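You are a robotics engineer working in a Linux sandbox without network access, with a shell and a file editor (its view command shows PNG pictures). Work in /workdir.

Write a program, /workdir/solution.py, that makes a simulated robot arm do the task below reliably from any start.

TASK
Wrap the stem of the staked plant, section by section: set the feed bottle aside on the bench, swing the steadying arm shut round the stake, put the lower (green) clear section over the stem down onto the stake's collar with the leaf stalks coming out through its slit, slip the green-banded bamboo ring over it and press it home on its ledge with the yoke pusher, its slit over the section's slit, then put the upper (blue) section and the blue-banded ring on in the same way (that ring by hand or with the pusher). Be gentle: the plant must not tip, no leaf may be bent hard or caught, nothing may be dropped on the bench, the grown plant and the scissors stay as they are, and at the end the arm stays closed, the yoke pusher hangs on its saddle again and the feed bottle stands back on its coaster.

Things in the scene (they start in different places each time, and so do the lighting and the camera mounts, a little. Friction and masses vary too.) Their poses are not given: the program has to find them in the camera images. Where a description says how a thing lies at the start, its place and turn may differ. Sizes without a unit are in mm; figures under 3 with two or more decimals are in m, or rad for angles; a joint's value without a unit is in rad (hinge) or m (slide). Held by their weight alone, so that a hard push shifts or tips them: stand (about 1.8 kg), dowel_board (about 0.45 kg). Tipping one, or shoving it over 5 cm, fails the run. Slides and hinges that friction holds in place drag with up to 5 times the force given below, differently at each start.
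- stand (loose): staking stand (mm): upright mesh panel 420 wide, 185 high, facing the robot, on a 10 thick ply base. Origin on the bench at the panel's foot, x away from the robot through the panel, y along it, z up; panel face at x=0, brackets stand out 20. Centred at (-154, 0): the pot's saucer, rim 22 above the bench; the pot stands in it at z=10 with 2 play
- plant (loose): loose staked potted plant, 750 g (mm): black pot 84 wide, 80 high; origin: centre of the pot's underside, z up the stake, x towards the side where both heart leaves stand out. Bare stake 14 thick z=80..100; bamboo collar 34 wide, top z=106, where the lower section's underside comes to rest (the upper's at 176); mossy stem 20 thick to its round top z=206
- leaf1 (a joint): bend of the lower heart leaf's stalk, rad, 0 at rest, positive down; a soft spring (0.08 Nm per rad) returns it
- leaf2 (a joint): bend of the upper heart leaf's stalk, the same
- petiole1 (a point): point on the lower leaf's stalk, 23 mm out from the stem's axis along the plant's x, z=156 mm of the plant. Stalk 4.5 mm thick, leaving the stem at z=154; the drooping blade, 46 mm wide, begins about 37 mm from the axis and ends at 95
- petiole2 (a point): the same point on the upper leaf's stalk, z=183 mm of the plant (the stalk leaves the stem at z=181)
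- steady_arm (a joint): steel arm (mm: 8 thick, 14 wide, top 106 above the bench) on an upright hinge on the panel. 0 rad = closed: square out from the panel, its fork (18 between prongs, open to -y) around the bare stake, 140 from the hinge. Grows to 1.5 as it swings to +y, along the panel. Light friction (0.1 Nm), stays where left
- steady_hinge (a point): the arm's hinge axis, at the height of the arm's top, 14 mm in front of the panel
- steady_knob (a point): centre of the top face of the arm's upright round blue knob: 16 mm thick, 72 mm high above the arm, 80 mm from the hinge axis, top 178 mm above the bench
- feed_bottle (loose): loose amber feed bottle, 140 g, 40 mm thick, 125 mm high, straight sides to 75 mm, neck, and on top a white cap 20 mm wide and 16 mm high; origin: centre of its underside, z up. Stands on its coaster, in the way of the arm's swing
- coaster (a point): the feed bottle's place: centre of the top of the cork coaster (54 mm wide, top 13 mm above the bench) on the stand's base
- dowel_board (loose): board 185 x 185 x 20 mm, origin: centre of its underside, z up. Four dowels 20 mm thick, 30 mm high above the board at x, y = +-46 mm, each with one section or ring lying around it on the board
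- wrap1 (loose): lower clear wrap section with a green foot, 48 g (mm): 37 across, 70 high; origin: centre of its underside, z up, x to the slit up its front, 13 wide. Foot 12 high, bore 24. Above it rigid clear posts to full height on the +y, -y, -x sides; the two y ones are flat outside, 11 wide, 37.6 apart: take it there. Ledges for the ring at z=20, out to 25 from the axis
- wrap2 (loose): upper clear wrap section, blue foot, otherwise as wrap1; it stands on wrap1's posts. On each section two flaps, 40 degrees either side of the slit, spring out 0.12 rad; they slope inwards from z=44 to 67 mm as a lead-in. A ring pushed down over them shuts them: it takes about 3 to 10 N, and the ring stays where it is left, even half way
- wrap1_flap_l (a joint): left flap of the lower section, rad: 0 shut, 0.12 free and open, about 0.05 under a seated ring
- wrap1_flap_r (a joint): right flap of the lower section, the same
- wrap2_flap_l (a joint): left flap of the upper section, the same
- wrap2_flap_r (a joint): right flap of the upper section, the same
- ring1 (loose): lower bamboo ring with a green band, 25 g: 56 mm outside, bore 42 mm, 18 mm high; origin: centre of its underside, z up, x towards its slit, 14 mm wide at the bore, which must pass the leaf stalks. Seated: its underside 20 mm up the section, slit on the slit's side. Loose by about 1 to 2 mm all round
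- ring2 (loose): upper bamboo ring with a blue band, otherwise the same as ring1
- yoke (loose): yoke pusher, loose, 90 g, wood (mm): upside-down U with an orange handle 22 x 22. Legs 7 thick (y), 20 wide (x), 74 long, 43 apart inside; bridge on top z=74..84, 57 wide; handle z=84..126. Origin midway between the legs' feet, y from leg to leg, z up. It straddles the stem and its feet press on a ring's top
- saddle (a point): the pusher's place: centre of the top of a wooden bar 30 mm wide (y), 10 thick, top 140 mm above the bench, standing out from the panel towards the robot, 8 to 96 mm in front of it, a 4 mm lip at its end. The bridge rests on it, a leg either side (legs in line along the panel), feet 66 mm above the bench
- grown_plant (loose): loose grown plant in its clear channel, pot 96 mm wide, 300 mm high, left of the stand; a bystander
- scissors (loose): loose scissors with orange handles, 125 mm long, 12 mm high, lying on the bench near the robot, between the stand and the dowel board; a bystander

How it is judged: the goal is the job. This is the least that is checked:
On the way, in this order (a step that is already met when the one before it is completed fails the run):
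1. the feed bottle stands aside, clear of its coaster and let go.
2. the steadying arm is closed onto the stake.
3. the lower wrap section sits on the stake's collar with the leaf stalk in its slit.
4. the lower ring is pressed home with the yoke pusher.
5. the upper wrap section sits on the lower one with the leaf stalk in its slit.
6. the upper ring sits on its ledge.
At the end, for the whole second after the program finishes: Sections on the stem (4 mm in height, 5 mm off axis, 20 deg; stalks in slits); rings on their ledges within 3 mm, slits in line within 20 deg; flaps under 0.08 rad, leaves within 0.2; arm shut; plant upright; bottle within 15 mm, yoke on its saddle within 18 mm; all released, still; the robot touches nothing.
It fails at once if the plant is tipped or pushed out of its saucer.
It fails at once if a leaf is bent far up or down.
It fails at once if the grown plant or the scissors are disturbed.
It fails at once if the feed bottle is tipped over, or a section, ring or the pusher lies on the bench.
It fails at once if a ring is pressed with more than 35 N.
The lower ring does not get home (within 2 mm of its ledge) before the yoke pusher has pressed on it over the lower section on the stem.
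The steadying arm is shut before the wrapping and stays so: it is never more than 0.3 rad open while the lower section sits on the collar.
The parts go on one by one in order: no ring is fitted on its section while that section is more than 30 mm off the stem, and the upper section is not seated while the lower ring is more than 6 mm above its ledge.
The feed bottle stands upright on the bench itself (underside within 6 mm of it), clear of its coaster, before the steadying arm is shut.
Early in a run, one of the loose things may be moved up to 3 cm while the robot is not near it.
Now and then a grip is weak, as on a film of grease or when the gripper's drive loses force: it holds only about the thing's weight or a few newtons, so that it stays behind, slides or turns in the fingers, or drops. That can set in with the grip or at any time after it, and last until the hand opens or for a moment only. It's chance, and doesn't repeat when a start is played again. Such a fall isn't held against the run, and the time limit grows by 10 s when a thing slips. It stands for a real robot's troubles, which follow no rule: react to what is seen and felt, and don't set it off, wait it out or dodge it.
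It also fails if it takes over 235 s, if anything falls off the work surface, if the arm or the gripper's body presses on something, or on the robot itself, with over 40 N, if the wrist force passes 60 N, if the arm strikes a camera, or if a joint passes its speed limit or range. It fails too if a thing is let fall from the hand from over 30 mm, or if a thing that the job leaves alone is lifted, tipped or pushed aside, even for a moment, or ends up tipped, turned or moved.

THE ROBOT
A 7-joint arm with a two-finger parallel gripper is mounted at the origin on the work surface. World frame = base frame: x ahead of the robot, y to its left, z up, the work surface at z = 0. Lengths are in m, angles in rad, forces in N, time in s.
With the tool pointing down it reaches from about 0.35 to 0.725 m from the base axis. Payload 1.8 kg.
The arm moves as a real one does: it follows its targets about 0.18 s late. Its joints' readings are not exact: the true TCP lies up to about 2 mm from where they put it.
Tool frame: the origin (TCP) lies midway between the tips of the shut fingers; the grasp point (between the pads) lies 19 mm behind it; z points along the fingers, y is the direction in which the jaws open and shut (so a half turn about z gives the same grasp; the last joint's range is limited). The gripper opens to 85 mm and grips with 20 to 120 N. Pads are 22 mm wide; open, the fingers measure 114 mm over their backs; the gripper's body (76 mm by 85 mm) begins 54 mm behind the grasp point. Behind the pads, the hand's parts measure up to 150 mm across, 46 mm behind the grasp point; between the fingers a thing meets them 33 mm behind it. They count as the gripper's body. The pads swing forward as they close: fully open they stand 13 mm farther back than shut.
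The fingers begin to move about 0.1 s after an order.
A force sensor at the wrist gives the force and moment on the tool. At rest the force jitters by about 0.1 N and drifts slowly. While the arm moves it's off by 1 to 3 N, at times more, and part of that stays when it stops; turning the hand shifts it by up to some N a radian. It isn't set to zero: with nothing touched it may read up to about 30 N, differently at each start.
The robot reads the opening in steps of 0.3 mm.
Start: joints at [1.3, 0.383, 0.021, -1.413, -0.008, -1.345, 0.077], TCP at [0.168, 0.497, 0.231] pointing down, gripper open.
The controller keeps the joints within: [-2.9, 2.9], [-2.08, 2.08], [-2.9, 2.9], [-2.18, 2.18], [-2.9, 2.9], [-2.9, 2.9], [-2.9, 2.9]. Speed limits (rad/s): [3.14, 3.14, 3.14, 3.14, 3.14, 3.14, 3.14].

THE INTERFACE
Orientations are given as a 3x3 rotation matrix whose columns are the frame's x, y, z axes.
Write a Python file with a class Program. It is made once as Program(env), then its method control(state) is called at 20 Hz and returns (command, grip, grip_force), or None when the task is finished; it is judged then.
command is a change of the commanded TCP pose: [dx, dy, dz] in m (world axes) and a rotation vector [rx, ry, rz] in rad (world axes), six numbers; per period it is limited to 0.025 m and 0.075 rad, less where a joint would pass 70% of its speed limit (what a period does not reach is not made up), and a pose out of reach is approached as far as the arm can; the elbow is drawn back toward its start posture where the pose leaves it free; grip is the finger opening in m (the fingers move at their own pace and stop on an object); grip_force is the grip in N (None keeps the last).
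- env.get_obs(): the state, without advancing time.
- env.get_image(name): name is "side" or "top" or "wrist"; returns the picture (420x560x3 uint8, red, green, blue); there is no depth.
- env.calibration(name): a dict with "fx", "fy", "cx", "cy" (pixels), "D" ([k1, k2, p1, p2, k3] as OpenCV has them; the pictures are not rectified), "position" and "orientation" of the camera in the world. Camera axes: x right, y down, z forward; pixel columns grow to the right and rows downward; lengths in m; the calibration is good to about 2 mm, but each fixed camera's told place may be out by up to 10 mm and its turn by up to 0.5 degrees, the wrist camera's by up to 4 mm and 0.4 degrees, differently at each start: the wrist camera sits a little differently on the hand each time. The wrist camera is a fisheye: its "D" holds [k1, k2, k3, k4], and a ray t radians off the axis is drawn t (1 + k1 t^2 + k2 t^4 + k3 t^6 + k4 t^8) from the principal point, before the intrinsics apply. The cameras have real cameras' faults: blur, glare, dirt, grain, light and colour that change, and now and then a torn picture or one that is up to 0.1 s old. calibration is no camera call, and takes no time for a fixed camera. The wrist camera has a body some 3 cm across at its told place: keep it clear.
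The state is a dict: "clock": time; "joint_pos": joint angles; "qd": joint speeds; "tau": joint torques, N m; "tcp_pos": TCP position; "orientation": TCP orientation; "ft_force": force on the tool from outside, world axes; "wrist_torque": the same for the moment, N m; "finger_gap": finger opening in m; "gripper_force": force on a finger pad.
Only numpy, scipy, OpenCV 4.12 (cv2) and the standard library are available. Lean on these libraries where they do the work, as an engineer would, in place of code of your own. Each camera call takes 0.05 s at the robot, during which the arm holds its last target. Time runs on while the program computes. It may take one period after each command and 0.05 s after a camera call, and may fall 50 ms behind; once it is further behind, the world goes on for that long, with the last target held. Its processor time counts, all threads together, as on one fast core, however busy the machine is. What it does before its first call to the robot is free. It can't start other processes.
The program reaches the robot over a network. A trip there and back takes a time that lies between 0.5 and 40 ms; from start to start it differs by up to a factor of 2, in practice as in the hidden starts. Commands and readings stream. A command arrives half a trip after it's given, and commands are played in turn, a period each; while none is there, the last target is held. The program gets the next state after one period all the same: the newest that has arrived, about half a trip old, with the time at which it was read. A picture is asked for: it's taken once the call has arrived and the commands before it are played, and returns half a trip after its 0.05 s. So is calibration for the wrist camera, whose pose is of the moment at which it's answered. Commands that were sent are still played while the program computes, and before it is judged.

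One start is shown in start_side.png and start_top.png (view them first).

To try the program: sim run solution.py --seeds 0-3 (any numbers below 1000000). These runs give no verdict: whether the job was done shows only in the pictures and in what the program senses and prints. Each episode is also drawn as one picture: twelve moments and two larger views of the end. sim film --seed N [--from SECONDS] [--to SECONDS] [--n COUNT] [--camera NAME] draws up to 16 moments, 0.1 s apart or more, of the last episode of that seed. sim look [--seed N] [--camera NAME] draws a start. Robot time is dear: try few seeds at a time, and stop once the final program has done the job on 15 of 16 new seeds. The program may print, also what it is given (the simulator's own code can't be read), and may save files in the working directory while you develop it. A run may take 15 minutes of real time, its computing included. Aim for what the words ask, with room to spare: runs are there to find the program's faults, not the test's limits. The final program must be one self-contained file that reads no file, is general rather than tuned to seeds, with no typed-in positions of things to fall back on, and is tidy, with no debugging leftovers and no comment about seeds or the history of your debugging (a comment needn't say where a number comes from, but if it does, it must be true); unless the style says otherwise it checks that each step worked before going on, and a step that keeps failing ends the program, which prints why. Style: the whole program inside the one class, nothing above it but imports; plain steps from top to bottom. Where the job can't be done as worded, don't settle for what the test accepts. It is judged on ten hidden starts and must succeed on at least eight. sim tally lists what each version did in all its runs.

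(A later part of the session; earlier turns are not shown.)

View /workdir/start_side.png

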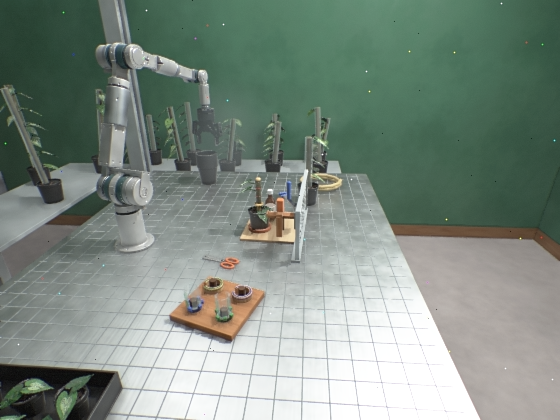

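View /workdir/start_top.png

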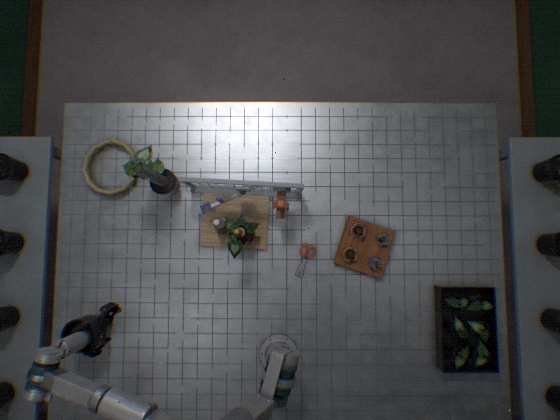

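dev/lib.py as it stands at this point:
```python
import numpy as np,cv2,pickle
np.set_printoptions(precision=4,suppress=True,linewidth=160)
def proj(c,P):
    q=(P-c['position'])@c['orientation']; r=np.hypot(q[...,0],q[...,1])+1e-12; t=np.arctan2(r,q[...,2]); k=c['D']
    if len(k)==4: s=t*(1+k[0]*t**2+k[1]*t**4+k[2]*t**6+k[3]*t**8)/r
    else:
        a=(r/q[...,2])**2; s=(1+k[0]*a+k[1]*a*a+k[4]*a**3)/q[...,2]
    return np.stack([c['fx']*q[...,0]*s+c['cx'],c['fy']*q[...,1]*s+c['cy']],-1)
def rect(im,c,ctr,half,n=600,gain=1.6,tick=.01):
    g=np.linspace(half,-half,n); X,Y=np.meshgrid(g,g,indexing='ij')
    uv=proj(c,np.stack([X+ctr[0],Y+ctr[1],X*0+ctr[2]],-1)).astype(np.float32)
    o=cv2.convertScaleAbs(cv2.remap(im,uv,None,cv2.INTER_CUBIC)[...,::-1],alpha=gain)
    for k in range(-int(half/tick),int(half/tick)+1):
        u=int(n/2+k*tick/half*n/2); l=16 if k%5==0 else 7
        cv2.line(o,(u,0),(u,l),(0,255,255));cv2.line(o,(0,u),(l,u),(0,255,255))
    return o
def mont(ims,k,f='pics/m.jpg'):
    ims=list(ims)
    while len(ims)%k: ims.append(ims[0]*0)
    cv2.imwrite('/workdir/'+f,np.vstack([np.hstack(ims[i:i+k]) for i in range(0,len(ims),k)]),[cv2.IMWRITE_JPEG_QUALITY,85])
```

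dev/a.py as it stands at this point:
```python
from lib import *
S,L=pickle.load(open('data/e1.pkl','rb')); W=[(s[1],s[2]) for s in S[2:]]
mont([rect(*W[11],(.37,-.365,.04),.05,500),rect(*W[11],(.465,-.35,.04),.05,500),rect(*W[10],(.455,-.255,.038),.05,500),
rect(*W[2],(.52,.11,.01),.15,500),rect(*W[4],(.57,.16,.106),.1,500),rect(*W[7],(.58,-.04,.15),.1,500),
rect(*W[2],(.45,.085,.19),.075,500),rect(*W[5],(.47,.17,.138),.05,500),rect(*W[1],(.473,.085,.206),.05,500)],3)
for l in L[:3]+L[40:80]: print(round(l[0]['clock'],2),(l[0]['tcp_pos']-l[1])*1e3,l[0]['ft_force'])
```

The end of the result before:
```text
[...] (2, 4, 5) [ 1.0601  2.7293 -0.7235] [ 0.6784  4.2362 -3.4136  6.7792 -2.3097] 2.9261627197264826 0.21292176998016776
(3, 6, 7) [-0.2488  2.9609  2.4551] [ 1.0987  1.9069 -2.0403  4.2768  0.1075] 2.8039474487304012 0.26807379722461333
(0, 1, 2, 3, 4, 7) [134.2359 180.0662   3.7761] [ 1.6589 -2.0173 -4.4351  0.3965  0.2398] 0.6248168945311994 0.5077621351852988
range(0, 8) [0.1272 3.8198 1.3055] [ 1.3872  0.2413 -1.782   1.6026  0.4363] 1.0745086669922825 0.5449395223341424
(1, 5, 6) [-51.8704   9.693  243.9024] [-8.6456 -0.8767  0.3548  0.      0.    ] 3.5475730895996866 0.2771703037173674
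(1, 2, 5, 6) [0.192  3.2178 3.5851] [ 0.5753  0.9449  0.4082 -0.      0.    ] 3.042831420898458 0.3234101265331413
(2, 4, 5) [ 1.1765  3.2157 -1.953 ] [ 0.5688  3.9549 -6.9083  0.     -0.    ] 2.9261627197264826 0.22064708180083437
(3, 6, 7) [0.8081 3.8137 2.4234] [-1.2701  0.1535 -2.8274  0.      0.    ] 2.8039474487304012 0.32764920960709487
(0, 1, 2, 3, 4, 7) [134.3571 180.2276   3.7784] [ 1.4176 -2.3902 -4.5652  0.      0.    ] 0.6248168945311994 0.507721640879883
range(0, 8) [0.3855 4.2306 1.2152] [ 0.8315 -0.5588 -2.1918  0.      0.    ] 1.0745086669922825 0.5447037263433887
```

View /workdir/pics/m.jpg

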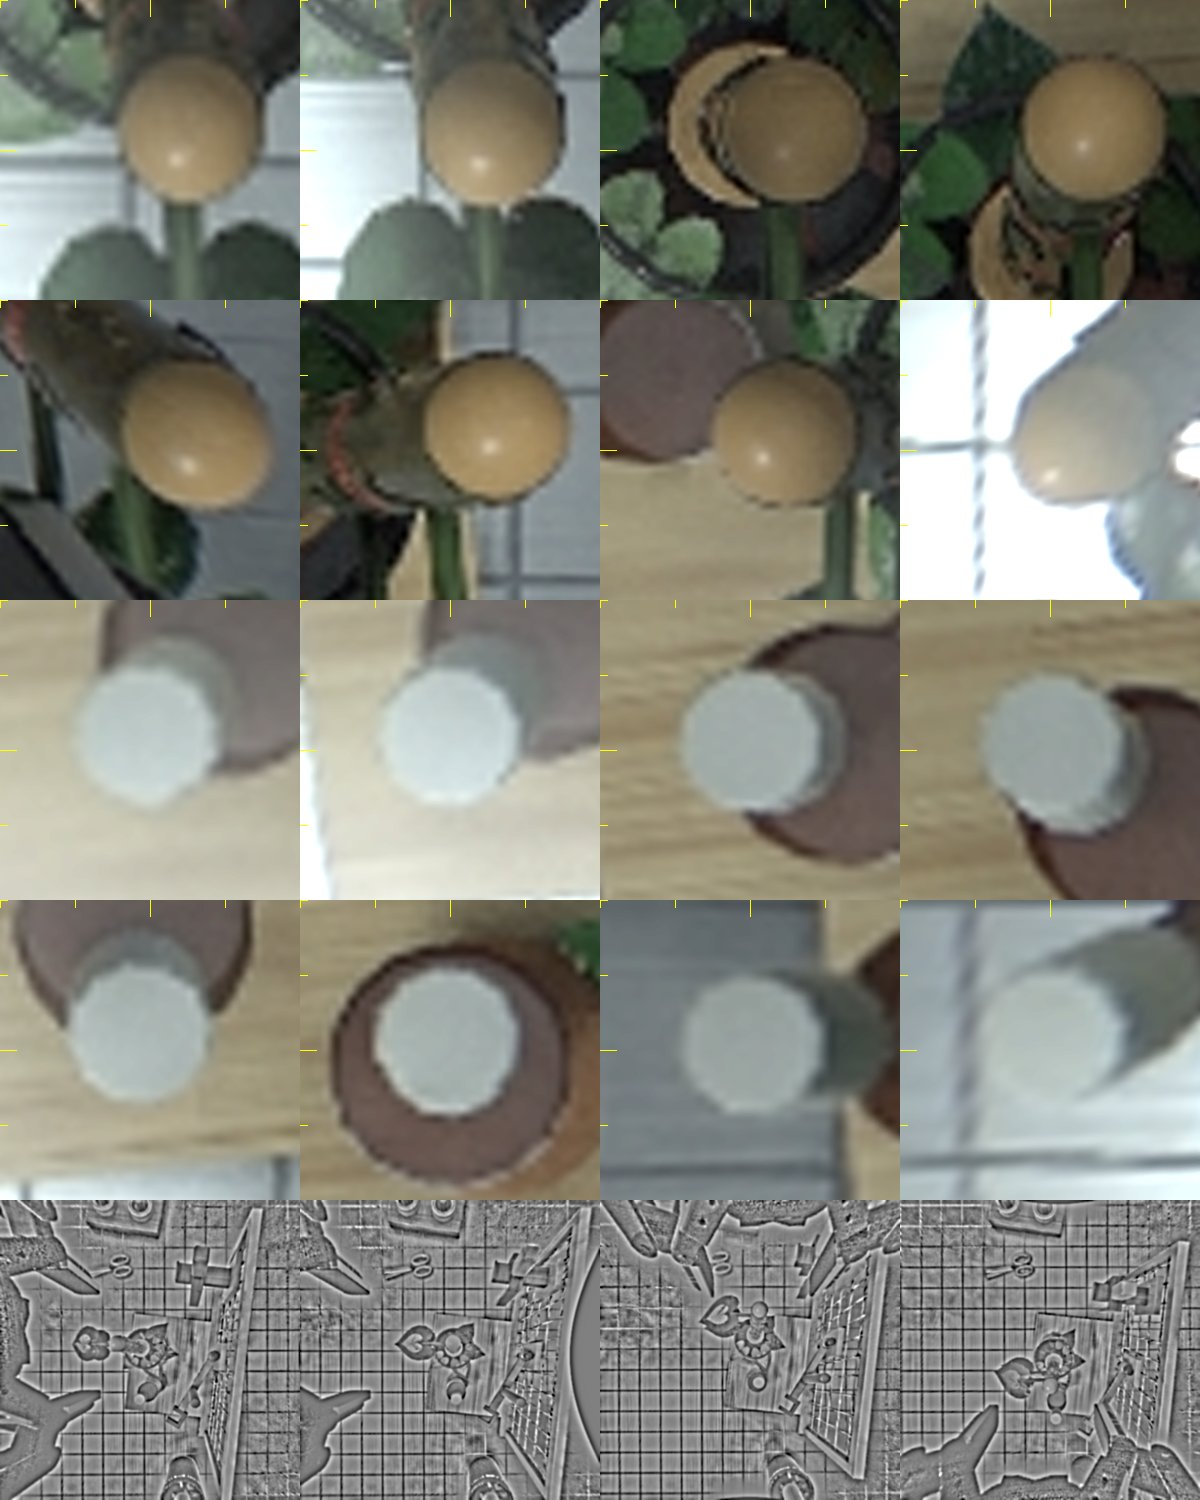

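```bash
cd /workdir; cat >> dev/lib.py <<'E'
def rectf(im,c,ctr,yaw,half,n=600,gain=1.6,step=.01):
    R=cv2.Rodrigues(np.array([0,0,yaw],float))[0]
    c2=dict(c,position=R.T@(c['position']-np.array(ctr)),orientation=R.T@c['orientation'])
    o=rect(im,c2,(0,0,0),half,n,gain)
    m=int(half/step)
    for i in range(-m,m+1):
        for j in range(-m,m+1):
            cv2.circle(o,(round(n/2+i*step/half*n/2),round(n/2+j*step/half*n/2)),2 if i==j==0 else 1,(0,0,255) if i%5==0 and j%5==0 else (0,255,255),-1)
    return o
E
cat > dev/a.py <<'E'
from lib import *
W=pickle.load(open('data/e1c.pkl','rb'))
yaw=.105;R=cv2.Rodrigues(np.array([0,0,yaw]))[0];O=np.array([.481,.078,0])+R@[.154,0,0]
f=lambda *p:O+R@np.array(p)
th=1.12
mont([rectf(*W[2],f(-.1,.03,.01),yaw,.14,700),rectf(*W[4],f(-.05,.07,.106),yaw,.1,700),rectf(*W[7],f(-.05,-.13,.14),yaw,.07,700),
rectf(*W[4],f(-.014-.14*np.cos(th),.14*np.sin(th),.106),yaw-th,.07,700)],2)
E
python3 dev/a.py
```

View /workdir/pics/m.jpg

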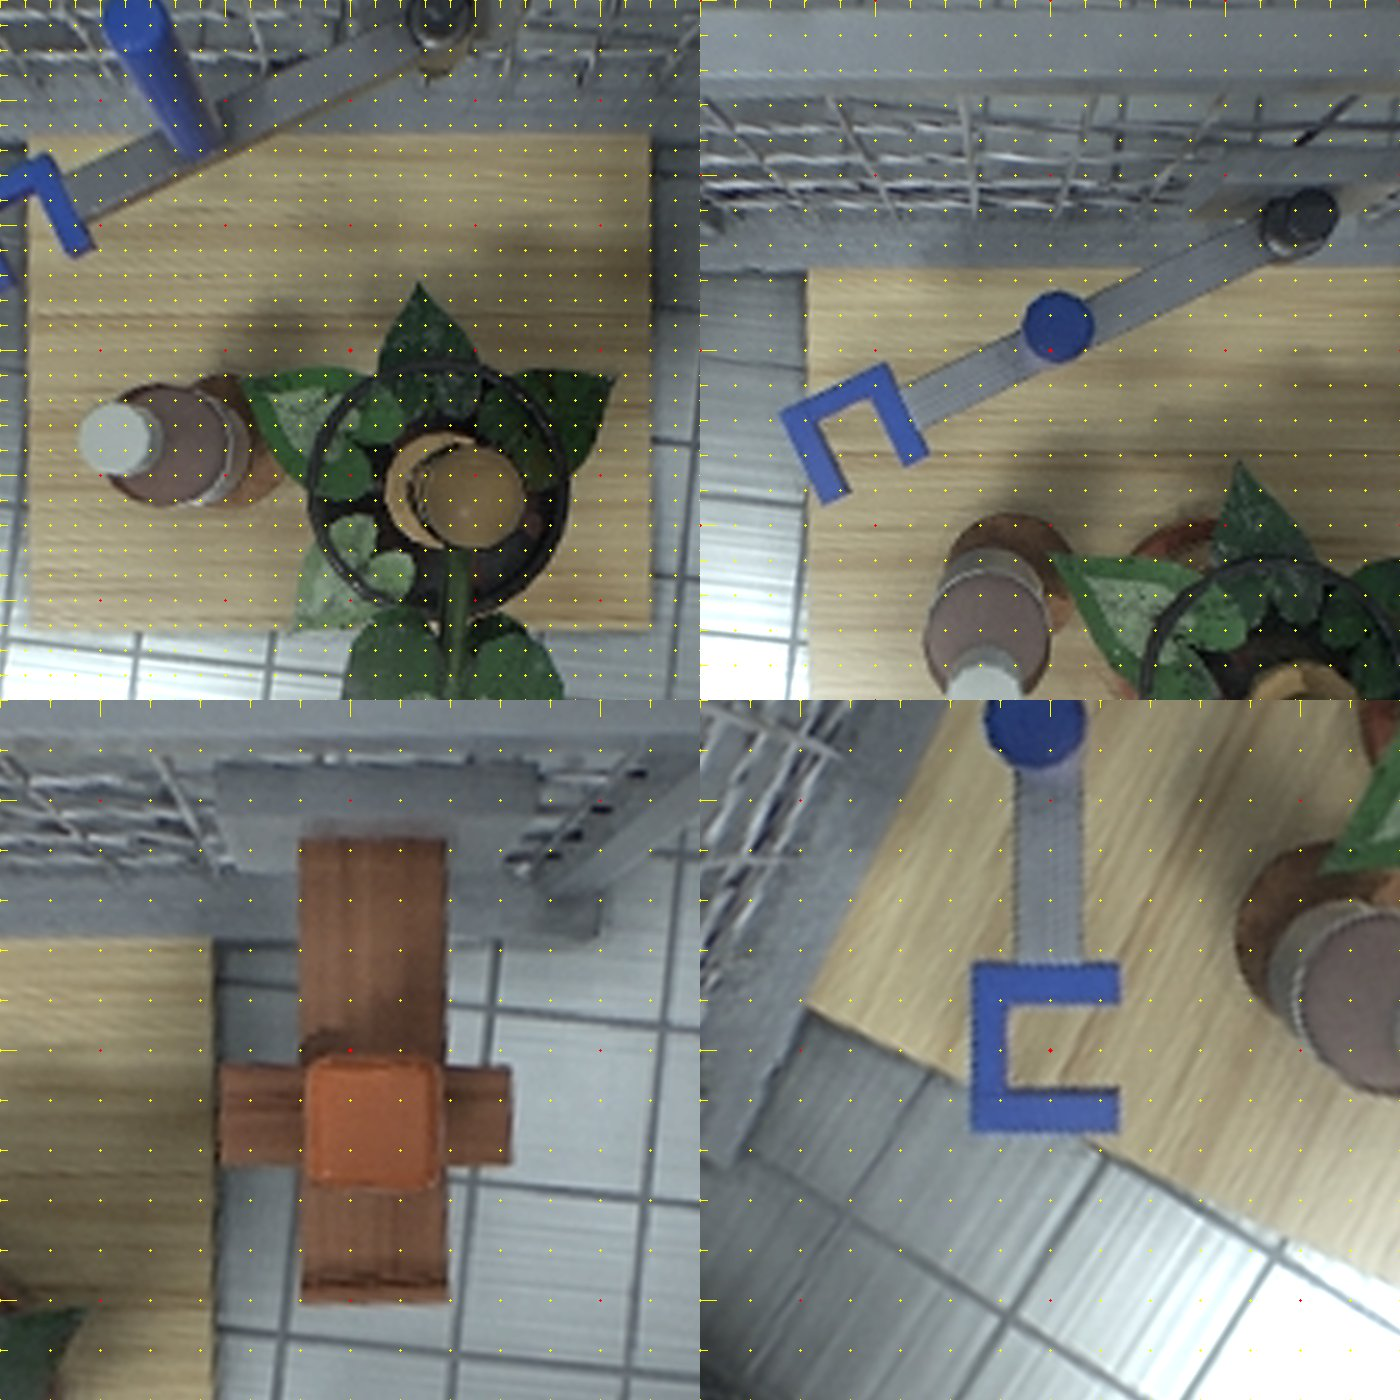

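```bash
cd /workdir; cat > solution.py <<'E'
import itertools
from types import SimpleNamespace

import cv2
import numpy as np
from scipy.optimize import least_squares, minimize
from scipy.spatial.transform import Rotation


class Program:
    """Wraps the staked plant. The job is the list of steps in job().

    Steps are generators that yield one arm command per period. Lengths are in m,
    except in the shape_* outlines, which are in mm. The hand always points down;
    its yaw is the heading of the tool's x axis, the side the wrist camera is on.
    A section's or ring's yaw is that of the hand holding it: its slit faces -x.
    """

    DT = 0.05

    # Heights above the bench.
    BASE_Z, COASTER_Z, BOARD_Z = 0.010, 0.013, 0.020
    FORK_Z, KNOB_Z, HANDLE_Z = 0.106, 0.178, 0.192
    COLLAR_Z, STEM_Z = 0.116, 0.216

    # Sizes of things.
    SECTION_H, LEDGE_H, RING_H, BOTTLE_H, YOKE_H = 0.070, 0.020, 0.018, 0.125, 0.126
    HINGE_X, SAUCER_X, KNOB_R, FORK_R = -0.014, -0.154, 0.080, 0.140

    # Height of the TCP above the underside of the thing it holds.
    SECTION_HOLD, RING_HOLD, BOTTLE_HOLD, YOKE_HOLD = 0.053, 0.003, 0.105, 0.087

    # Weights on red, green and blue that make a colour stand out.
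    RED, GREEN, BLUE = (1, -1, 0), (-1, 1, 0), (-0.5, -0.5, 1)
    YELLOW, TAN, WHITE, CREAM = (0.5, 0.5, -1), (1, -0.7, -0.1), (0, 0, 1), (1, 0, 0)
    PURE_GREEN = (-0.4, 1, -0.6)

    def __init__(self, env):
        self.env = env
        self.state = env.get_obs()
        self.goal = np.array(self.state["tcp_pos"], float)
        self.yaw = self.heading(self.state["orientation"][:, 0])
        self.recent_goals = []
        self.opening, self.grip_force = 0.085, 20
        self.mount_error = np.zeros(6)
        self.travel_z = self.STEM_Z + 0.025
        self.steps = self.job()

    def control(self, state):
        self.state = state
        try:
            command = next(self.steps)
        except StopIteration:
            return None
        except RuntimeError as reason:
            self.say(f"giving up: {reason}")
            return None
        return command, self.opening, self.grip_force

    # ------------------------------------------------------------------ the job

    def job(self):
        lower, upper = self.COLLAR_Z, self.COLLAR_Z + self.SECTION_H
        yield from self.attempt("survey the bench", self.survey)
        yield from self.attempt("calibrate the wrist camera", self.calibrate)
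        yield from self.attempt("find the stand", self.find_stand)
        yield from self.attempt("set the bottle aside", self.bottle_aside)
        yield from self.attempt("shut the steadying arm", self.shut_arm)
        yield from self.attempt("find the stem and leaves", self.find_plant)
        yield from self.attempt("put on the lower section", self.fit_section, self.PURE_GREEN, lower)
        yield from self.attempt("slip on the lower ring", self.start_ring, self.PURE_GREEN, lower)
        yield from self.attempt("press the lower ring home", self.press_ring, lower)
        yield from self.attempt("put on the upper section", self.fit_section, self.BLUE, upper)
        yield from self.attempt("slip on the upper ring", self.start_ring, self.BLUE, upper)
        yield from self.attempt("press the upper ring home", self.press_ring, upper)
        yield from self.attempt("put the bottle back", self.bottle_back)

    def attempt(self, name, step, *args):
        """Run a step until it works. A step returns None, or what went wrong."""
        for _ in range(3):
            problem = yield from step(*args)
            self.say(f"{name}: {problem or 'done'}")
            if not problem:
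                return
        raise RuntimeError(f"could not {name}: {problem}")

    def survey(self):
        """Find the stand and the dowel board roughly, from the top camera."""
        yield from self.wait(0.1)
        view = self.picture("top")
        below = view.position[:2]
        self.stand = self.locate(view, self.shape_base, self.YELLOW, below, self.BASE_Z,
                                 0.45, np.arange(-0.6, 0.61, 0.1), size=260, pixel=5)
        self.board = self.locate(view, self.shape_board, self.RED, below, self.BOARD_Z,
                                 0.6, np.arange(-0.8, 0.8, 0.1), size=160, pixel=5)
        if min(self.stand.score, self.board.score) < 0.5:
            return "the stand or the dowel board is not seen"

    def calibrate(self):
        """Find how the wrist camera sits on the hand: the bench must look the same from every pose."""
        spot = self.on(self.stand, -0.29, 0.23)
        views = []
        for dx, dy, turn in [(-0.03, 0.08, 1.5), (0.03, 0, 1.0), (-0.03, 0.08, 0), (0.04, -0.02, -0.7), (0, 0.02, -1.5)]:
            yield from self.move([*(spot + [dx, dy]), 0.19], self.heading(spot) + turn)
            yield from self.settle()
            views.append(self.picture())
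        self.mount_error, misfit = self.fit_mount(views, spot)
        if misfit > 0.001:
            self.mount_error = np.zeros(6)
            return "the views of the bench disagree"

    def find_stand(self):
        view = yield from self.look_from(self.on(self.stand, -0.12, 0.08), self.travel_z, self.stand.yaw)
        found = self.locate(view, self.shape_base, self.YELLOW, self.stand.xy, self.BASE_Z,
                            0.06, self.stand.yaw + np.arange(-0.3, 0.31, 0.05), size=260, pixel=3)
        if found.score < 0.5:
            return "its base is not seen"
        self.stand, self.stand_view = found, view

    def bottle_aside(self):
        in_swing = self.on(self.stand, -0.13, 0.08)
        bottle = yield from self.find_bottle(in_swing, self.COASTER_Z)
        if bottle is None:
            return "the bottle is not seen"
        self.coaster = bottle.xy
        self.aside = self.on(self.stand, -0.255, 0.15)
        return (yield from self.carry_bottle(bottle.xy, self.COASTER_Z, self.aside, 0))

    def shut_arm(self):
        """Lead the knob round its arc, caged loosely between the pads."""
        yield from self.attempt("find the stand", self.find_stand)
        angle = self.arm_angle(self.stand_view)
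        if angle is None:
            return "the arm is not seen"
        slack = 0.004
        self.opening = 0.016 + 2 * slack
        z = self.KNOB_Z - 0.018
        yield from self.travel(self.on_arm(angle, self.KNOB_R), self.KNOB_Z + 0.012, self.stand.yaw - angle)
        if (yield from self.lower(z, 0.02, 4)):
            return "the fingers met something beside the knob"
        end = -slack / self.KNOB_R
        for u in self.ramp(1 + 2.5 * angle):
            a = angle + u * (end - angle)
            yield self.step([*self.on_arm(a, self.KNOB_R), z], self.stand.yaw - max(a, 0))
        yield from self.wait(0.4)
        yield from self.move([*self.on_arm(0, self.KNOB_R), z])
        view = yield from self.look_from(self.on_arm(0, self.KNOB_R), self.travel_z, self.stand.yaw)
        angle = self.arm_angle(view)
        if angle is None or abs(angle) > 0.03:
            return f"the arm is not shut {angle}"

    def find_plant(self):
        """Measure the stem's tip from two opposite sides, with the hand turned as for the wrapping."""
        xy = self.on(self.stand, self.SAUCER_X, 0)
        view = yield from self.look_from(xy, self.travel_z, self.stand.yaw)
        leaf = self.locate(view, self.shape_leaf, self.GREEN, xy, 0.19, 0,
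                           self.stand.yaw + np.arange(-1.3, 1.3, 0.04), size=90)
        tips, yaws = [], []
        for side in (0.035, -0.035):
            view = yield from self.look_from(self.on(leaf, side, 0), self.travel_z, leaf.yaw)
            tip = self.locate(view, self.shape_disc(9.8), self.TAN, xy, self.STEM_Z - 0.009, 0.01, size=16, pixel=0.5)
            tips.append(tip)
            yaws.append(self.locate(view, self.shape_leaf, self.GREEN, tip.xy, 0.19, 0, [leaf.yaw], size=90).yaw)
        if min(leaf.score, tips[0].score, tips[1].score) < 0.4:
            return "the stem's tip or the leaves are not seen"
        if np.linalg.norm(tips[0].xy - tips[1].xy) > 0.003 or np.ptp(yaws) > 0.12:
            return "the two views disagree"
        self.plant = SimpleNamespace(xy=(tips[0].xy + tips[1].xy) / 2, yaw=np.mean(yaws))

    def fit_section(self, colour, seat_z):
        part = yield from self.find_part(self.shape_ledges, colour, self.LEDGE_H)
        if part is None:
            return "the section is not seen"
        if not (yield from self.pick(part.xy, self.BOARD_Z + self.SECTION_HOLD, part.yaw, 0.0376, 0.056, 0.045)):
            return "the section is not in the hand"
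        self.picture()
        yield from self.travel(self.plant.xy, self.STEM_Z + 0.012 + self.SECTION_HOLD, self.plant.yaw, self.SECTION_HOLD)
        yield from self.settle()
        self.picture()
        seat = seat_z + self.SECTION_HOLD
        blocked = yield from self.lower(self.STEM_Z - 0.012 + self.SECTION_HOLD, 0.012, 3)
        blocked = blocked or (yield from self.lower(seat + 0.005, 0.02, 3))
        if blocked:
            raise RuntimeError("blocked")
        yield from self.lower(seat - 0.004, 0.005, 2)
        yield from self.release(0.052)
        self.travel_z = max(self.travel_z, seat_z + self.SECTION_H + 0.025)
        view = yield from self.look_from(self.plant.xy, self.travel_z, self.plant.yaw)
        self.locate(view, self.shape_ledges, colour, self.plant.xy, seat_z + self.LEDGE_H, 0.004, [self.plant.yaw])

    def start_ring(self, colour, section_z):
        part = yield from self.find_part(self.shape_band, colour, self.RING_H)
        if part is None:
            return "the ring is not seen"
        if not (yield from self.pick(part.xy, self.BOARD_Z + self.RING_HOLD, part.yaw, 0.056, 0.066, 0.045)):
            return "the ring is not in the hand"
        self.picture()
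        top = section_z + self.SECTION_H
        yield from self.travel(self.plant.xy, max(top, self.STEM_Z) + 0.012 + self.RING_HOLD, self.plant.yaw, self.RING_HOLD)
        yield from self.settle()
        self.picture()
        blocked = yield from self.lower(top + 0.005 + self.RING_HOLD, 0.02, 3)
        blocked = blocked or (yield from self.lower(top - 0.007 + self.RING_HOLD, 0.006, 3))
        if blocked:
            raise RuntimeError("blocked")
        yield from self.lower(top - 0.021 + self.RING_HOLD, 0.01, 3)
        yield from self.release(0.068)
        view = yield from self.look_from(self.plant.xy, self.travel_z, self.plant.yaw)

    def press_ring(self, section_z):
        yoke = yield from self.centre_on(self.shape_handle, self.RED, self.on(self.stand, -0.055, -0.13),
                                         self.HANDLE_Z, 0.04, self.travel_z, self.stand.yaw, size=20)
        if yoke is None:
            return "the pusher is not seen"
        hang_z = self.HANDLE_Z - self.YOKE_H + self.YOKE_HOLD
        if not (yield from self.pick(yoke.xy, hang_z, self.stand.yaw, 0.022, 0.042, 0.085, force=80)):
            return "the pusher is not in the hand"
        top = section_z + self.SECTION_H + self.YOKE_HOLD
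        home = section_z + self.LEDGE_H + self.RING_H + self.YOKE_HOLD
        yield from self.travel(self.plant.xy, top + 0.01, self.plant.yaw, self.YOKE_H)
        yield from self.lower(home - 0.004, 0.008, 15)
        yield from self.move([*self.goal[:2], top + 0.01], speed=0.08)
        yield from self.travel(yoke.xy, hang_z + 0.008, self.stand.yaw, self.YOKE_H)
        yield from self.lower(hang_z - 0.004, 0.008, 2)
        yield from self.release(0.042)
        view = yield from self.look_from(self.plant.xy, self.travel_z, self.plant.yaw)

    def bottle_back(self):
        bottle = yield from self.find_bottle(self.aside, 0)
        if bottle is None:
            return "the bottle is not seen"
        return (yield from self.carry_bottle(bottle.xy, 0, self.coaster, self.COASTER_Z))

    # ------------------------------------------------------------------ handling

    def carry_bottle(self, start, start_z, end, end_z):
        yaw = self.stand.yaw + 0.95
        carry_z = self.COASTER_Z + 0.02
        if not (yield from self.pick(start, start_z + self.BOTTLE_HOLD, yaw, 0.020, 0.038, carry_z - start_z)):
            return "the bottle is not in the hand"
        yield from self.move([*end, self.goal[2]], speed=0.12)
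        yield from self.lower(end_z + self.BOTTLE_HOLD - 0.005, 0.012, 2.5)
        yield from self.release(0.038)
        bottle = yield from self.find_bottle(end, end_z)
        if bottle is None or np.linalg.norm(bottle.xy - end) > 0.006:
            return "the bottle does not stand where it should"

    def pick(self, xy, z, yaw, width, opening, lift, force=40):
        self.opening = opening
        yield from self.travel(xy, z + 0.045, yaw)
        if (yield from self.lower(z, 0.04, 6)):
            return False
        yield from self.settle()
        self.opening, self.grip_force = 0, force
        yield from self.wait(0.6)
        yield from self.move([*xy, z + lift], speed=0.08)
        yield from self.settle()
        return abs(self.state["finger_gap"] - width) < 0.003

    def release(self, opening):
        self.opening, self.grip_force = opening, 20
        yield from self.wait(0.5)

    # ------------------------------------------------------------------ motion

    def step(self, goal, yaw):
        """One period's command. On axes whose goal is at rest it also trims the arm's standing error."""
        goal = np.array(goal, float)
        command = np.r_[goal - self.goal, 0, 0, yaw - self.yaw]
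        self.goal, self.yaw = goal, yaw
        self.recent_goals = self.recent_goals[-8:] + [np.r_[goal, 0.2 * yaw]]
        moved = np.ptp(self.recent_goals, axis=0)
        if moved.max() < 0.02:
            command[:3] += 0.12 * (goal - self.state["tcp_pos"]) * (moved[:3] < 0.001)
            if moved[3] < 0.001:
                error = self.pointing_down(yaw) @ self.state["orientation"].T
                command[3:] += 0.12 * Rotation.from_matrix(error).as_rotvec()
        return command

    def wait(self, seconds):
        for _ in range(round(seconds / self.DT)):
            yield self.step(self.goal, self.yaw)

    def settle(self):
        yield from self.wait(0.3)
        for _ in range(20):
            if np.linalg.norm(self.goal - self.state["tcp_pos"]) < 0.001 and np.abs(self.state["qd"]).max() < 0.012:
                break
            yield from self.wait(self.DT)

    def ramp(self, seconds):
        return (1 - np.cos(np.linspace(0, np.pi, int(seconds / self.DT) + 2)[1:])) / 2

    def move(self, goal, yaw=None, speed=0.35):
        start, start_yaw = self.goal, self.yaw
        shift, turn = np.array(goal) - start, 0 if yaw is None else yaw - start_yaw
        distance = np.linalg.norm(shift)
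        seconds = max(np.pi / 2 * distance / speed, 2.1 * distance ** 0.5, 1.15 * abs(turn), 0.9 * abs(turn) ** 0.5)
        for u in self.ramp(seconds):
            yield self.step(start + u * shift, start_yaw + u * turn)

    def travel(self, xy, z, yaw, load=0.0):
        """Go up, across and down, high enough for a load that hangs this far below the TCP."""
        over_board = max(np.linalg.norm(p - self.board.xy) for p in (xy, self.goal[:2])) < 0.16 and max(z, self.goal[2]) < 0.15
        height = max(z, (0.115 if over_board else self.travel_z) + load)
        if self.goal[2] < height:
            yield from self.move([*self.goal[:2], height])
        yield from self.move([*xy, height], yaw)
        yield from self.move([*xy, z])

    def lower(self, z, speed, limit):
        """Go down to z; stop and return True if something pushes back with more than limit."""
        yield from self.settle()
        unloaded = self.state["ft_force"].copy()
        for _ in range(int((self.goal[2] - z) / speed / self.DT) + 7):
            yield self.step([*self.goal[:2], max(z, self.goal[2] - speed * self.DT)], self.yaw)
            if (self.state["ft_force"] - unloaded)[2] > limit:
                yield self.step([*self.goal[:2], self.state["tcp_pos"][2]], self.yaw)
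                return True
        return False

    # ------------------------------------------------------------------ looking

    def look_from(self, xy, z, yaw):
        """A wrist picture with the camera straight above xy and the TCP at height z."""
        yield from self.travel(xy - (self.pointing_down(yaw) @ self.camera_in_hand)[:2], z, yaw)
        yield from self.settle()
        return self.picture()

    def centre_on(self, shape, colour, xy, z, reach, hand_z, yaw, size):
        """Locate a thing's top face, moving until the camera is above it."""
        for _ in range(3):
            view = yield from self.look_from(xy, hand_z, yaw)
            found = self.locate(view, shape, colour, xy, z, reach, [yaw], size=size, pixel=0.7)
            if found.score < 0.4:
                return None
            if np.linalg.norm(found.xy - xy) < 0.012:
                return found
            xy = found.xy

    def find_bottle(self, near, floor_z):
        return (yield from self.centre_on(self.shape_disc(10), self.WHITE, near, floor_z + self.BOTTLE_H,
                                          0.045, self.travel_z, self.stand.yaw, size=16))

    def arm_angle(self, view):
        knob = self.locate(view, self.shape_disc(8), self.BLUE, self.on_arm(0.75, 0.06), self.KNOB_Z, 0.06, size=14, pixel=0.7)
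        if knob.score < 0.4:
            return None
        return self.wrap(self.stand.yaw - self.heading(self.on_arm(0, 0) - knob.xy))

    def find_part(self, shape, colour, height):
        z = self.BOARD_Z + height
        turns = np.arange(-np.pi, np.pi, np.pi / 24)
        view = yield from self.look_from(self.board.xy, 0.14, 0)
        part = self.locate(view, shape, colour, self.board.xy, z, 0.11, turns)
        for _ in range(3):
            if abs(part.yaw - self.heading(part.xy)) > 2.6:
                return None
            view = yield from self.look_from(part.xy, 0.115, part.yaw)
            before, part = part, self.locate(view, shape, colour, part.xy, z, 0.015, turns)
            if np.linalg.norm(part.xy - before.xy) < 0.004 and abs(part.yaw - before.yaw) < 0.15:
                return part

    # ------------------------------------------------------------------ vision

    def picture(self, name="wrist"):
        """A white-balanced picture with the model and pose of its camera."""
        image = self.env.get_image(name).astype(np.float32)
        told = self.env.calibration(name)
        pixels = image[20:300:4, 100:460:4].reshape(-1, 3)
        pixels = pixels[(pixels.min(axis=1) > 25) & (pixels.max(axis=1) < 245)]
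        image /= np.median(pixels / pixels.mean(axis=1, keepdims=True), axis=0)
        view = SimpleNamespace(
            image=image, fisheye=name == "wrist", D=np.array(told["D"], float),
            K=np.array([[told["fx"], 0, told["cx"]], [0, told["fy"], told["cy"]], [0, 0, 1]]),
            position=np.array(told["position"]), orientation=np.array(told["orientation"]))
        if view.fisheye:
            view.position, view.orientation = self.remounted(view, self.mount_error)
            self.camera_in_hand = self.state["orientation"].T @ (view.position - self.state["tcp_pos"])
        return view

    @staticmethod
    def remounted(view, error):
        return view.position + view.orientation @ error[:3], view.orientation @ cv2.Rodrigues(error[3:])[0]

    @staticmethod
    def plan_view(view, centre, z, half, pixel):
        """Maps that redraw the level plane z as seen from above (columns along x, rows along y),
        and the matrix that turns their pixels into camera rays."""
        corner = np.r_[centre - half * pixel, z] - view.position
        to_ray = view.orientation.T @ np.column_stack([[pixel, 0, 0], [0, pixel, 0], corner])
        model = cv2.fisheye if view.fisheye else cv2
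        maps = model.initUndistortRectifyMap(view.K, view.D, np.linalg.inv(to_ray), np.eye(3),
                                             (2 * half + 1,) * 2, cv2.CV_32FC1)
        return maps, to_ray

    def locate(self, view, shape, colour, near, z, reach, yaws=(0.0,), size=34, pixel=1.0):
        """Best match of a level shape at height z within reach of near: its xy, yaw and correlation.
        size (the shape's extent from its origin) and pixel are in mm."""
        half, margin = round(size / pixel), round(1000 * reach / pixel)
        maps, _ = self.plan_view(view, near, z, half + margin, pixel / 1000)
        plan = cv2.remap(view.image @ np.float32(colour), *maps, cv2.INTER_CUBIC)
        y, x = np.mgrid[-half:half + 1, -half:half + 1].astype(np.float32)
        best = (-np.inf,)
        for yaw in yaws:
            c, s = np.cos(yaw) * pixel, np.sin(yaw) * pixel
            weights = self.balanced(shape(c * x + s * y, c * y - s * x))
            _, contrast, _, where = cv2.minMaxLoc(cv2.matchTemplate(plan, weights, cv2.TM_CCORR))
            best = max(best, (contrast, *where, yaw))
        weights = self.balanced(shape(x * pixel, y * pixel))
        used = weights != 0

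        def patch(pose):
            turn = self.turned(pose[2] / half)
            shift = (pose[:2] if margin else 0) + half - turn @ [half, half]
            return cv2.warpAffine(plan, np.c_[turn, shift], weights.shape, borderMode=cv2.BORDER_REPLICATE,
                                  flags=cv2.INTER_CUBIC | cv2.WARP_INVERSE_MAP)[used]

        pose = self.climb(lambda p: patch(p) @ weights[used], np.array(best[1:]) * [1, 1, half])
        xy = near + (pose[:2] - margin) * pixel / 1000 if margin else near
        return SimpleNamespace(xy=xy, yaw=pose[2] / half, score=self.correlation(patch(pose), weights[used]))

    def fit_mount(self, views, spot):
        """The camera's shift and turn on the hand that make marks on the bench coincide, and the misfit left."""
        half, pixel = 150, 0.002
        y, x = np.mgrid[-half:half + 1, -half:half + 1] * pixel
        local = (np.dstack([x, y]) + spot - self.stand.xy) @ self.turned(self.stand.yaw)
        off_stand = (local[..., 0] < -0.235) | (local[..., 1] > 0.19)
        plans = []
        for view in views:
            (u, v), to_ray = self.plan_view(view, spot, 0, half, pixel)
            grey = np.log(cv2.remap(view.image.mean(axis=2), u, v, cv2.INTER_LINEAR) + 10)
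            marks = cv2.GaussianBlur(grey, None, 1) - cv2.GaussianBlur(grey, None, 4)
            marks /= np.sqrt(cv2.GaussianBlur(marks ** 2, None, 8) + 1e-4)
            past_hand = (v > 15) & (v < 400) & (abs(u - 280) < 265) & ((v < 245) | (abs(u - 295) > 180))
            plans.append((np.clip(128 + 40 * marks, 0, 255).astype(np.uint8), past_hand & off_stand, to_ray, view))
        pairs = []
        for (a, a_free, a_ray, a_view), (b, b_free, b_ray, b_view) in itertools.combinations(plans, 2):
            p = cv2.goodFeaturesToTrack(a, 100, 0.1, 12, mask=np.uint8(a_free & b_free), blockSize=7)
            if p is not None:
                q, tracked, error = cv2.calcOpticalFlowPyrLK(a, b, p, None, winSize=(19, 19), maxLevel=1)
                good = ((tracked > 0) & (error < 18) & (np.linalg.norm(p - q, axis=2) < 8))[:, 0]
                p, q = (np.insert(points[good, 0], 2, 1, axis=1) for points in (p, q))
                pairs.append(((a_view, p @ a_ray.T), (b_view, q @ b_ray.T)))
        if sum(len(a[1]) for a, _ in pairs) < 40:
            return np.zeros(6), np.inf

        def on_bench(view, rays, error):
            position, orientation = self.remounted(view, error)
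            rays = rays @ orientation.T
            return position[:2] - position[2] * rays[:, :2] / rays[:, 2:]

        def gaps(error):
            return np.concatenate([on_bench(*a, error) - on_bench(*b, error) for a, b in pairs]).ravel()

        bound = np.repeat([0.008, 0.015], 3)
        fit = least_squares(gaps, np.zeros(6), bounds=(-bound, bound), loss="soft_l1", f_scale=0.0005, x_scale=bound, gtol=None)
        return fit.x, np.median(np.abs(fit.fun))

    @staticmethod
    def balanced(weights):
        """Scale weights so that they measure the mean of the + area less the mean of the - area."""
        plus, minus = np.maximum(weights, 0), np.maximum(-weights, 0)
        return np.float32(plus / plus.sum() - minus / minus.sum())

    @staticmethod
    def correlation(values, weights):
        return float(values @ weights / (np.linalg.norm(values - values.mean()) * np.linalg.norm(weights) + 1e-9))

    @staticmethod
    def climb(score, start):
        simplex = np.vstack([start, start + np.eye(len(start))])
        options = dict(initial_simplex=simplex, xatol=0.05, fatol=np.inf, maxfev=60 * len(start))
        return minimize(lambda p: -score(p), start, method="Nelder-Mead", options=options).x

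    # ------------------------------------------------------------------ shapes seen from above (mm)
    # Each is positive where the thing's colour shows, negative round it and 0 where anything may show.

    @staticmethod
    def outline(depth, inner, outer, soft=1.0):
        """Weights from the depth inside an outline: a band inner wide within it, outer wide round it."""
        return np.clip(depth / soft, -1, 1) * np.clip(np.minimum(inner - depth, outer + depth) / soft, 0, 1)

    def shape_base(self, x, y):
        depth = np.minimum(99 - abs(x + 113), 125 - abs(y - 35))
        return self.outline(depth, 20, 20, 4) * (np.hypot(x + 180, y) > 65)

    def shape_board(self, x, y):
        return self.outline(92.5 - np.maximum(abs(x), abs(y)), 20, 20, 4)

    def shape_disc(self, radius):
        return lambda x, y: self.outline(radius - np.hypot(x, y), 5, 4)

    def shape_handle(self, x, y):
        return self.outline(11 - np.maximum(abs(x), abs(y)), 8, 4)

    def shape_leaf(self, x, y):
        depth = np.interp(-x, [28, 42, 52, 64, 78], [17, 23, 22, 15, 0]) - abs(y)
        return self.outline(depth, 9, 9, 2) * (x < -34) * (x > -78)

    def shape_ledges(self, x, y):
        depth = np.full(np.shape(x), -np.inf)
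        for angle in np.radians([0, 52, -52, 128, -128]):
            along, across = x * np.cos(angle) + y * np.sin(angle), y * np.cos(angle) - x * np.sin(angle)
            depth = np.maximum(depth, np.minimum(3.3 - abs(along - 21.7), 4.5 - abs(across)))
        slit = (abs(x + 21.7) < 3.5) & (abs(y) < 6)
        return self.outline(depth, 9, 4) - 2 * slit

    def shape_band(self, x, y):
        radius = np.hypot(x, y)
        past_slit = (abs(np.arctan2(y, -x)) - 0.34) * radius
        slit = (past_slit < -1) & (abs(radius - 24.5) < 2.5)
        return self.outline(np.minimum(2.2 - abs(radius - 24.5), past_slit), 9, 4) - 2 * slit

    # ------------------------------------------------------------------ small helpers

    def on(self, thing, x, y):
        """World xy of a point in a located thing's frame."""
        return thing.xy + self.turned(thing.yaw) @ [x, y]

    def on_arm(self, angle, radius):
        return self.on(self.stand, self.HINGE_X - radius * np.cos(angle), radius * np.sin(angle))

    @staticmethod
    def turned(yaw):
        return np.array([[np.cos(yaw), -np.sin(yaw)], [np.sin(yaw), np.cos(yaw)]])

    @staticmethod
    def pointing_down(yaw):
        return Rotation.from_euler("xz", [np.pi, yaw]).as_matrix()

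    @staticmethod
    def heading(vector):
        return float(np.arctan2(vector[1], vector[0]))

    @staticmethod
    def wrap(angle):
        return (angle + np.pi) % (2 * np.pi) - np.pi

    def say(self, text):
        print(f"{self.state['clock']:6.1f} s  {text}")
E
cat > dev/wrap.py <<'E'

import pickle, time, traceback, sys
np.set_printoptions(precision=2,suppress=True,linewidth=200)
Base=Program
class Program(Base):
    def __init__(s,env):
        s.L=[];s.V=[];s.T=[];s.t0=time.time();s.tp=0
        s.id='%s_%d'%(TAG,int(env.calibration('top')['position'][0]*1e6))
        super().__init__(env); print('id',s.id)
    def note(s,*a): s.T.append('%6.1f   '%s.state['clock']+' '.join(str(x) for x in a))
    def say(s,t):
        s.note('==',t)
        if not t.endswith('done') or 'back' in t: super().say(t)
    def dump(s):
        pickle.dump((s.V,s.L),open('/workdir/data/%s.pkl'%s.id,'wb')); open('/workdir/data/%s.txt'%s.id,'w').write('\n'.join(s.T)+'\n')
    def control(s,st):
        try: r=super().control(st)
        except Exception: print(traceback.format_exc()); r=None
        s.L.append(np.r_[st['clock'],st['tcp_pos'],s.goal,s.yaw,st['ft_force'],st['wrist_torque'],st['finger_gap'],st['gripper_force'],s.opening,st['joint_pos']])
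        if r is None or len(s.L)%100==0: s.dump()
        if r is None: print('real',round(time.time()-s.t0),'pics',len(s.V),round(s.tp))
        return r
    def picture(s,name='wrist'):
        t=time.time();v=super().picture(name);s.tp+=time.time()-t
        s.V.append(dict(vars(v),image=cv2.convertScaleAbs(v.image),state=s.state,goal=s.goal,yaw=s.yaw)); s.note('pic',len(s.V)-1,'gap %.1f'%(s.state['finger_gap']*1e3)); return v
    def locate(s,view,shape,colour,near,z,*a,**k):
        r=super().locate(view,shape,colour,near,z,*a,**k)
        s.V[-1].setdefault('found',[]).append((shape.__name__,colour,z,vars(r).copy()))
        s.note('  locate',shape.__name__,'z %.3f'%z,r.xy*1e3,'d',(r.xy-near)*1e3,'yaw %.3f score %.2f'%(r.yaw,r.score)); return r
    def fit_mount(s,*a):
        r=super().fit_mount(*a); s.note('mount',r[0]*1e3,r[1]*1e3); return r
    def arm_angle(s,*a):
        r=super().arm_angle(*a); s.note('angle',r); return r
    def lower(s,z,*a,**k):
        p=s.goal.copy();r=yield from super().lower(z,*a,**k); s.note('lower to %.1f'%(z*1e3),a,k,r,'at',s.state['tcp_pos']*1e3,'dxy',(s.goal-p)[:2]*1e3); return r
E
cat > dev/go.sh <<'E'
cd /workdir; (cat solution.py; echo "TAG='$1'"; cat dev/wrap.py $3) > dev/run_$1.py; time sim run dev/run_$1.py --seeds $2
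E
bash dev/go.sh a 1; cat data/a_*.txt
```

```text
seed 1: ran (69.13 s, 0.43 s of it while the program computed)
  peaks (forces smoothed over 0.04 s; joint_speed as a share of its limit): {'wrist_N': 8.59, 'joint_speed': 0.63}
  printed:
    id a_425243
      53.9 s  find the stem and leaves: the stem's tip or the leaves are not seen
      60.3 s  find the stem and leaves: the stem's tip or the leaves are not seen
      67.7 s  find the stem and leaves: the stem's tip or the leaves are not seen
      67.7 s  giving up: could not find the stem and leaves: the stem's tip or the leaves are not seen
    real 301 pics 21 38
seed 1 drawn, picture: /workdir/pics/film_4_1.png
1 run
   0.1   pic 0 gap 85.3
   0.1     locate shape_base z 0.010 [629.42 106.65] d [204.17  78.26] yaw 0.105 score 0.71
   0.1     locate shape_board z 0.020 [ 412.74 -310.05] d [ -12.5  -338.44] yaw 0.157 score 0.93
   0.1   == survey the bench: done
   2.7   pic 1 gap 85.0
   4.8   pic 2 gap 85.0
   7.3   pic 3 gap 85.0
   9.6   pic 4 gap 85.0
  11.9   pic 5 gap 85.0
  11.9   mount [ 3.83 -1.59  0.78 -0.51  0.47 -1.12] 0.24260401626055583
  11.9   == calibrate the wrist camera: done
  14.9   pic 6 gap 85.0
  14.9     locate shape_base z 0.010 [635.97  90.85] d [  6.55 -15.8 ] yaw 0.106 score 0.53
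  14.9   == find the stand: done
  16.6   pic 7 gap 85.0
  16.6     locate <lambda> z 0.138 [486.23 166.31] d [-12.     9.68] yaw 0.121 score 0.92
  17.5   pic 8 gap 85.0
  17.5     locate <lambda> z 0.138 [486.02 167.02] d [-0.21  0.7 ] yaw 0.136 score 0.93
  22.1   lower to 118.0 (0.04, 6) {} False at [485.82 166.89 118.79] dxy [0. 0.]
  29.9   lower to 100.0 (0.012, 2.5) {} True at [366.72 213.07 105.13] dxy [0. 0.]
  32.8   pic 9 gap 37.8
  32.8     locate <lambda> z 0.125 [366.71 212.5 ] d [ 0.18 -0.52] yaw 0.107 score 0.93
  32.8   == set the bottle aside: done
  35.1   pic 10 gap 37.8
  35.1     locate shape_base z 0.010 [634.74  89.43] d [-1.23 -1.42] yaw 0.101 score 0.60
  35.1   == find the stand: done
  35.1     locate <lambda> z 0.178 [576.44 159.97] d [ 3.43 35.69] yaw 0.070 score 0.84
  35.1   angle 1.1191517081480962
  40.2   lower to 160.0 (0.02, 4) {} False at [578.82 156.09 160.36] dxy [0. 0.]
  47.1   pic 11 gap 24.1
  47.1     locate <lambda> z 0.178 [533.1   81.22] d [-39.91 -43.06] yaw 0.052 score 0.87
  47.1   angle 0.023597262146666242
  47.1   == shut the steadying arm: done
  48.9   pic 12 gap 24.1
  48.9     locate shape_leaf z 0.190 [481.52  73.91] d [0. 0.] yaw 1.371 score 0.30
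  52.0   pic 13 gap 24.1
  52.0     locate <lambda> z 0.207 [488.01  73.94] d [6.49 0.02] yaw 0.033 score 0.34
  52.0     locate shape_leaf z 0.190 [488.01  73.94] d [0. 0.] yaw 1.373 score 0.18
  53.9   pic 14 gap 24.1
  53.9     locate <lambda> z 0.207 [488.56  72.66] d [ 7.03 -1.26] yaw 0.029 score 0.30
  53.9     locate shape_leaf z 0.190 [488.56  72.66] d [0. 0.] yaw 1.290 score 0.39
  53.9   == find the stem and leaves: the stem's tip or the leaves are not seen
  55.9   pic 15 gap 24.1
  55.9     locate shape_leaf z 0.190 [481.52  73.91] d [0. 0.] yaw 1.363 score 0.33
  58.9   pic 16 gap 24.1
  58.9     locate <lambda> z 0.207 [488.11  74.12] d [6.58 0.2 ] yaw 0.028 score 0.34
  58.9     locate shape_leaf z 0.190 [488.11  74.12] d [0. 0.] yaw 1.359 score 0.15
  60.3   pic 17 gap 24.1
  60.3     locate <lambda> z 0.207 [474.83  85.12] d [-6.69 11.21] yaw 0.001 score 0.31
  60.3     locate shape_leaf z 0.190 [474.83  85.12] d [0. 0.] yaw 1.136 score 0.15
  60.3   == find the stem and leaves: the stem's tip or the leaves are not seen
  62.7   pic 18 gap 24.1
  62.7     locate shape_leaf z 0.190 [481.52  73.91] d [0. 0.] yaw 1.376 score 0.32
  65.7   pic 19 gap 24.1
  65.7     locate <lambda> z 0.207 [488.05  74.26] d [6.53 0.35] yaw 0.037 score 0.35
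  65.7     locate shape_leaf z 0.190 [488.05  74.26] d [0. 0.] yaw 1.375 score 0.20
  67.7   pic 20 gap 24.1
  67.7     locate <lambda> z 0.207 [475.23  85.78] d [-6.29 11.87] yaw 0.031 score 0.31
  67.7     locate shape_leaf z 0.190 [475.23  85.78] d [0. 0.] yaw 1.346 score 0.06
  67.7   == find the stem and leaves: the stem's tip or the leaves are not seen
  67.7   == giving up: could not find the stem and leaves: the stem's tip or the leaves are not seen

real	5m22.583s
user	0m0.068s
sys	0m0.034s
```

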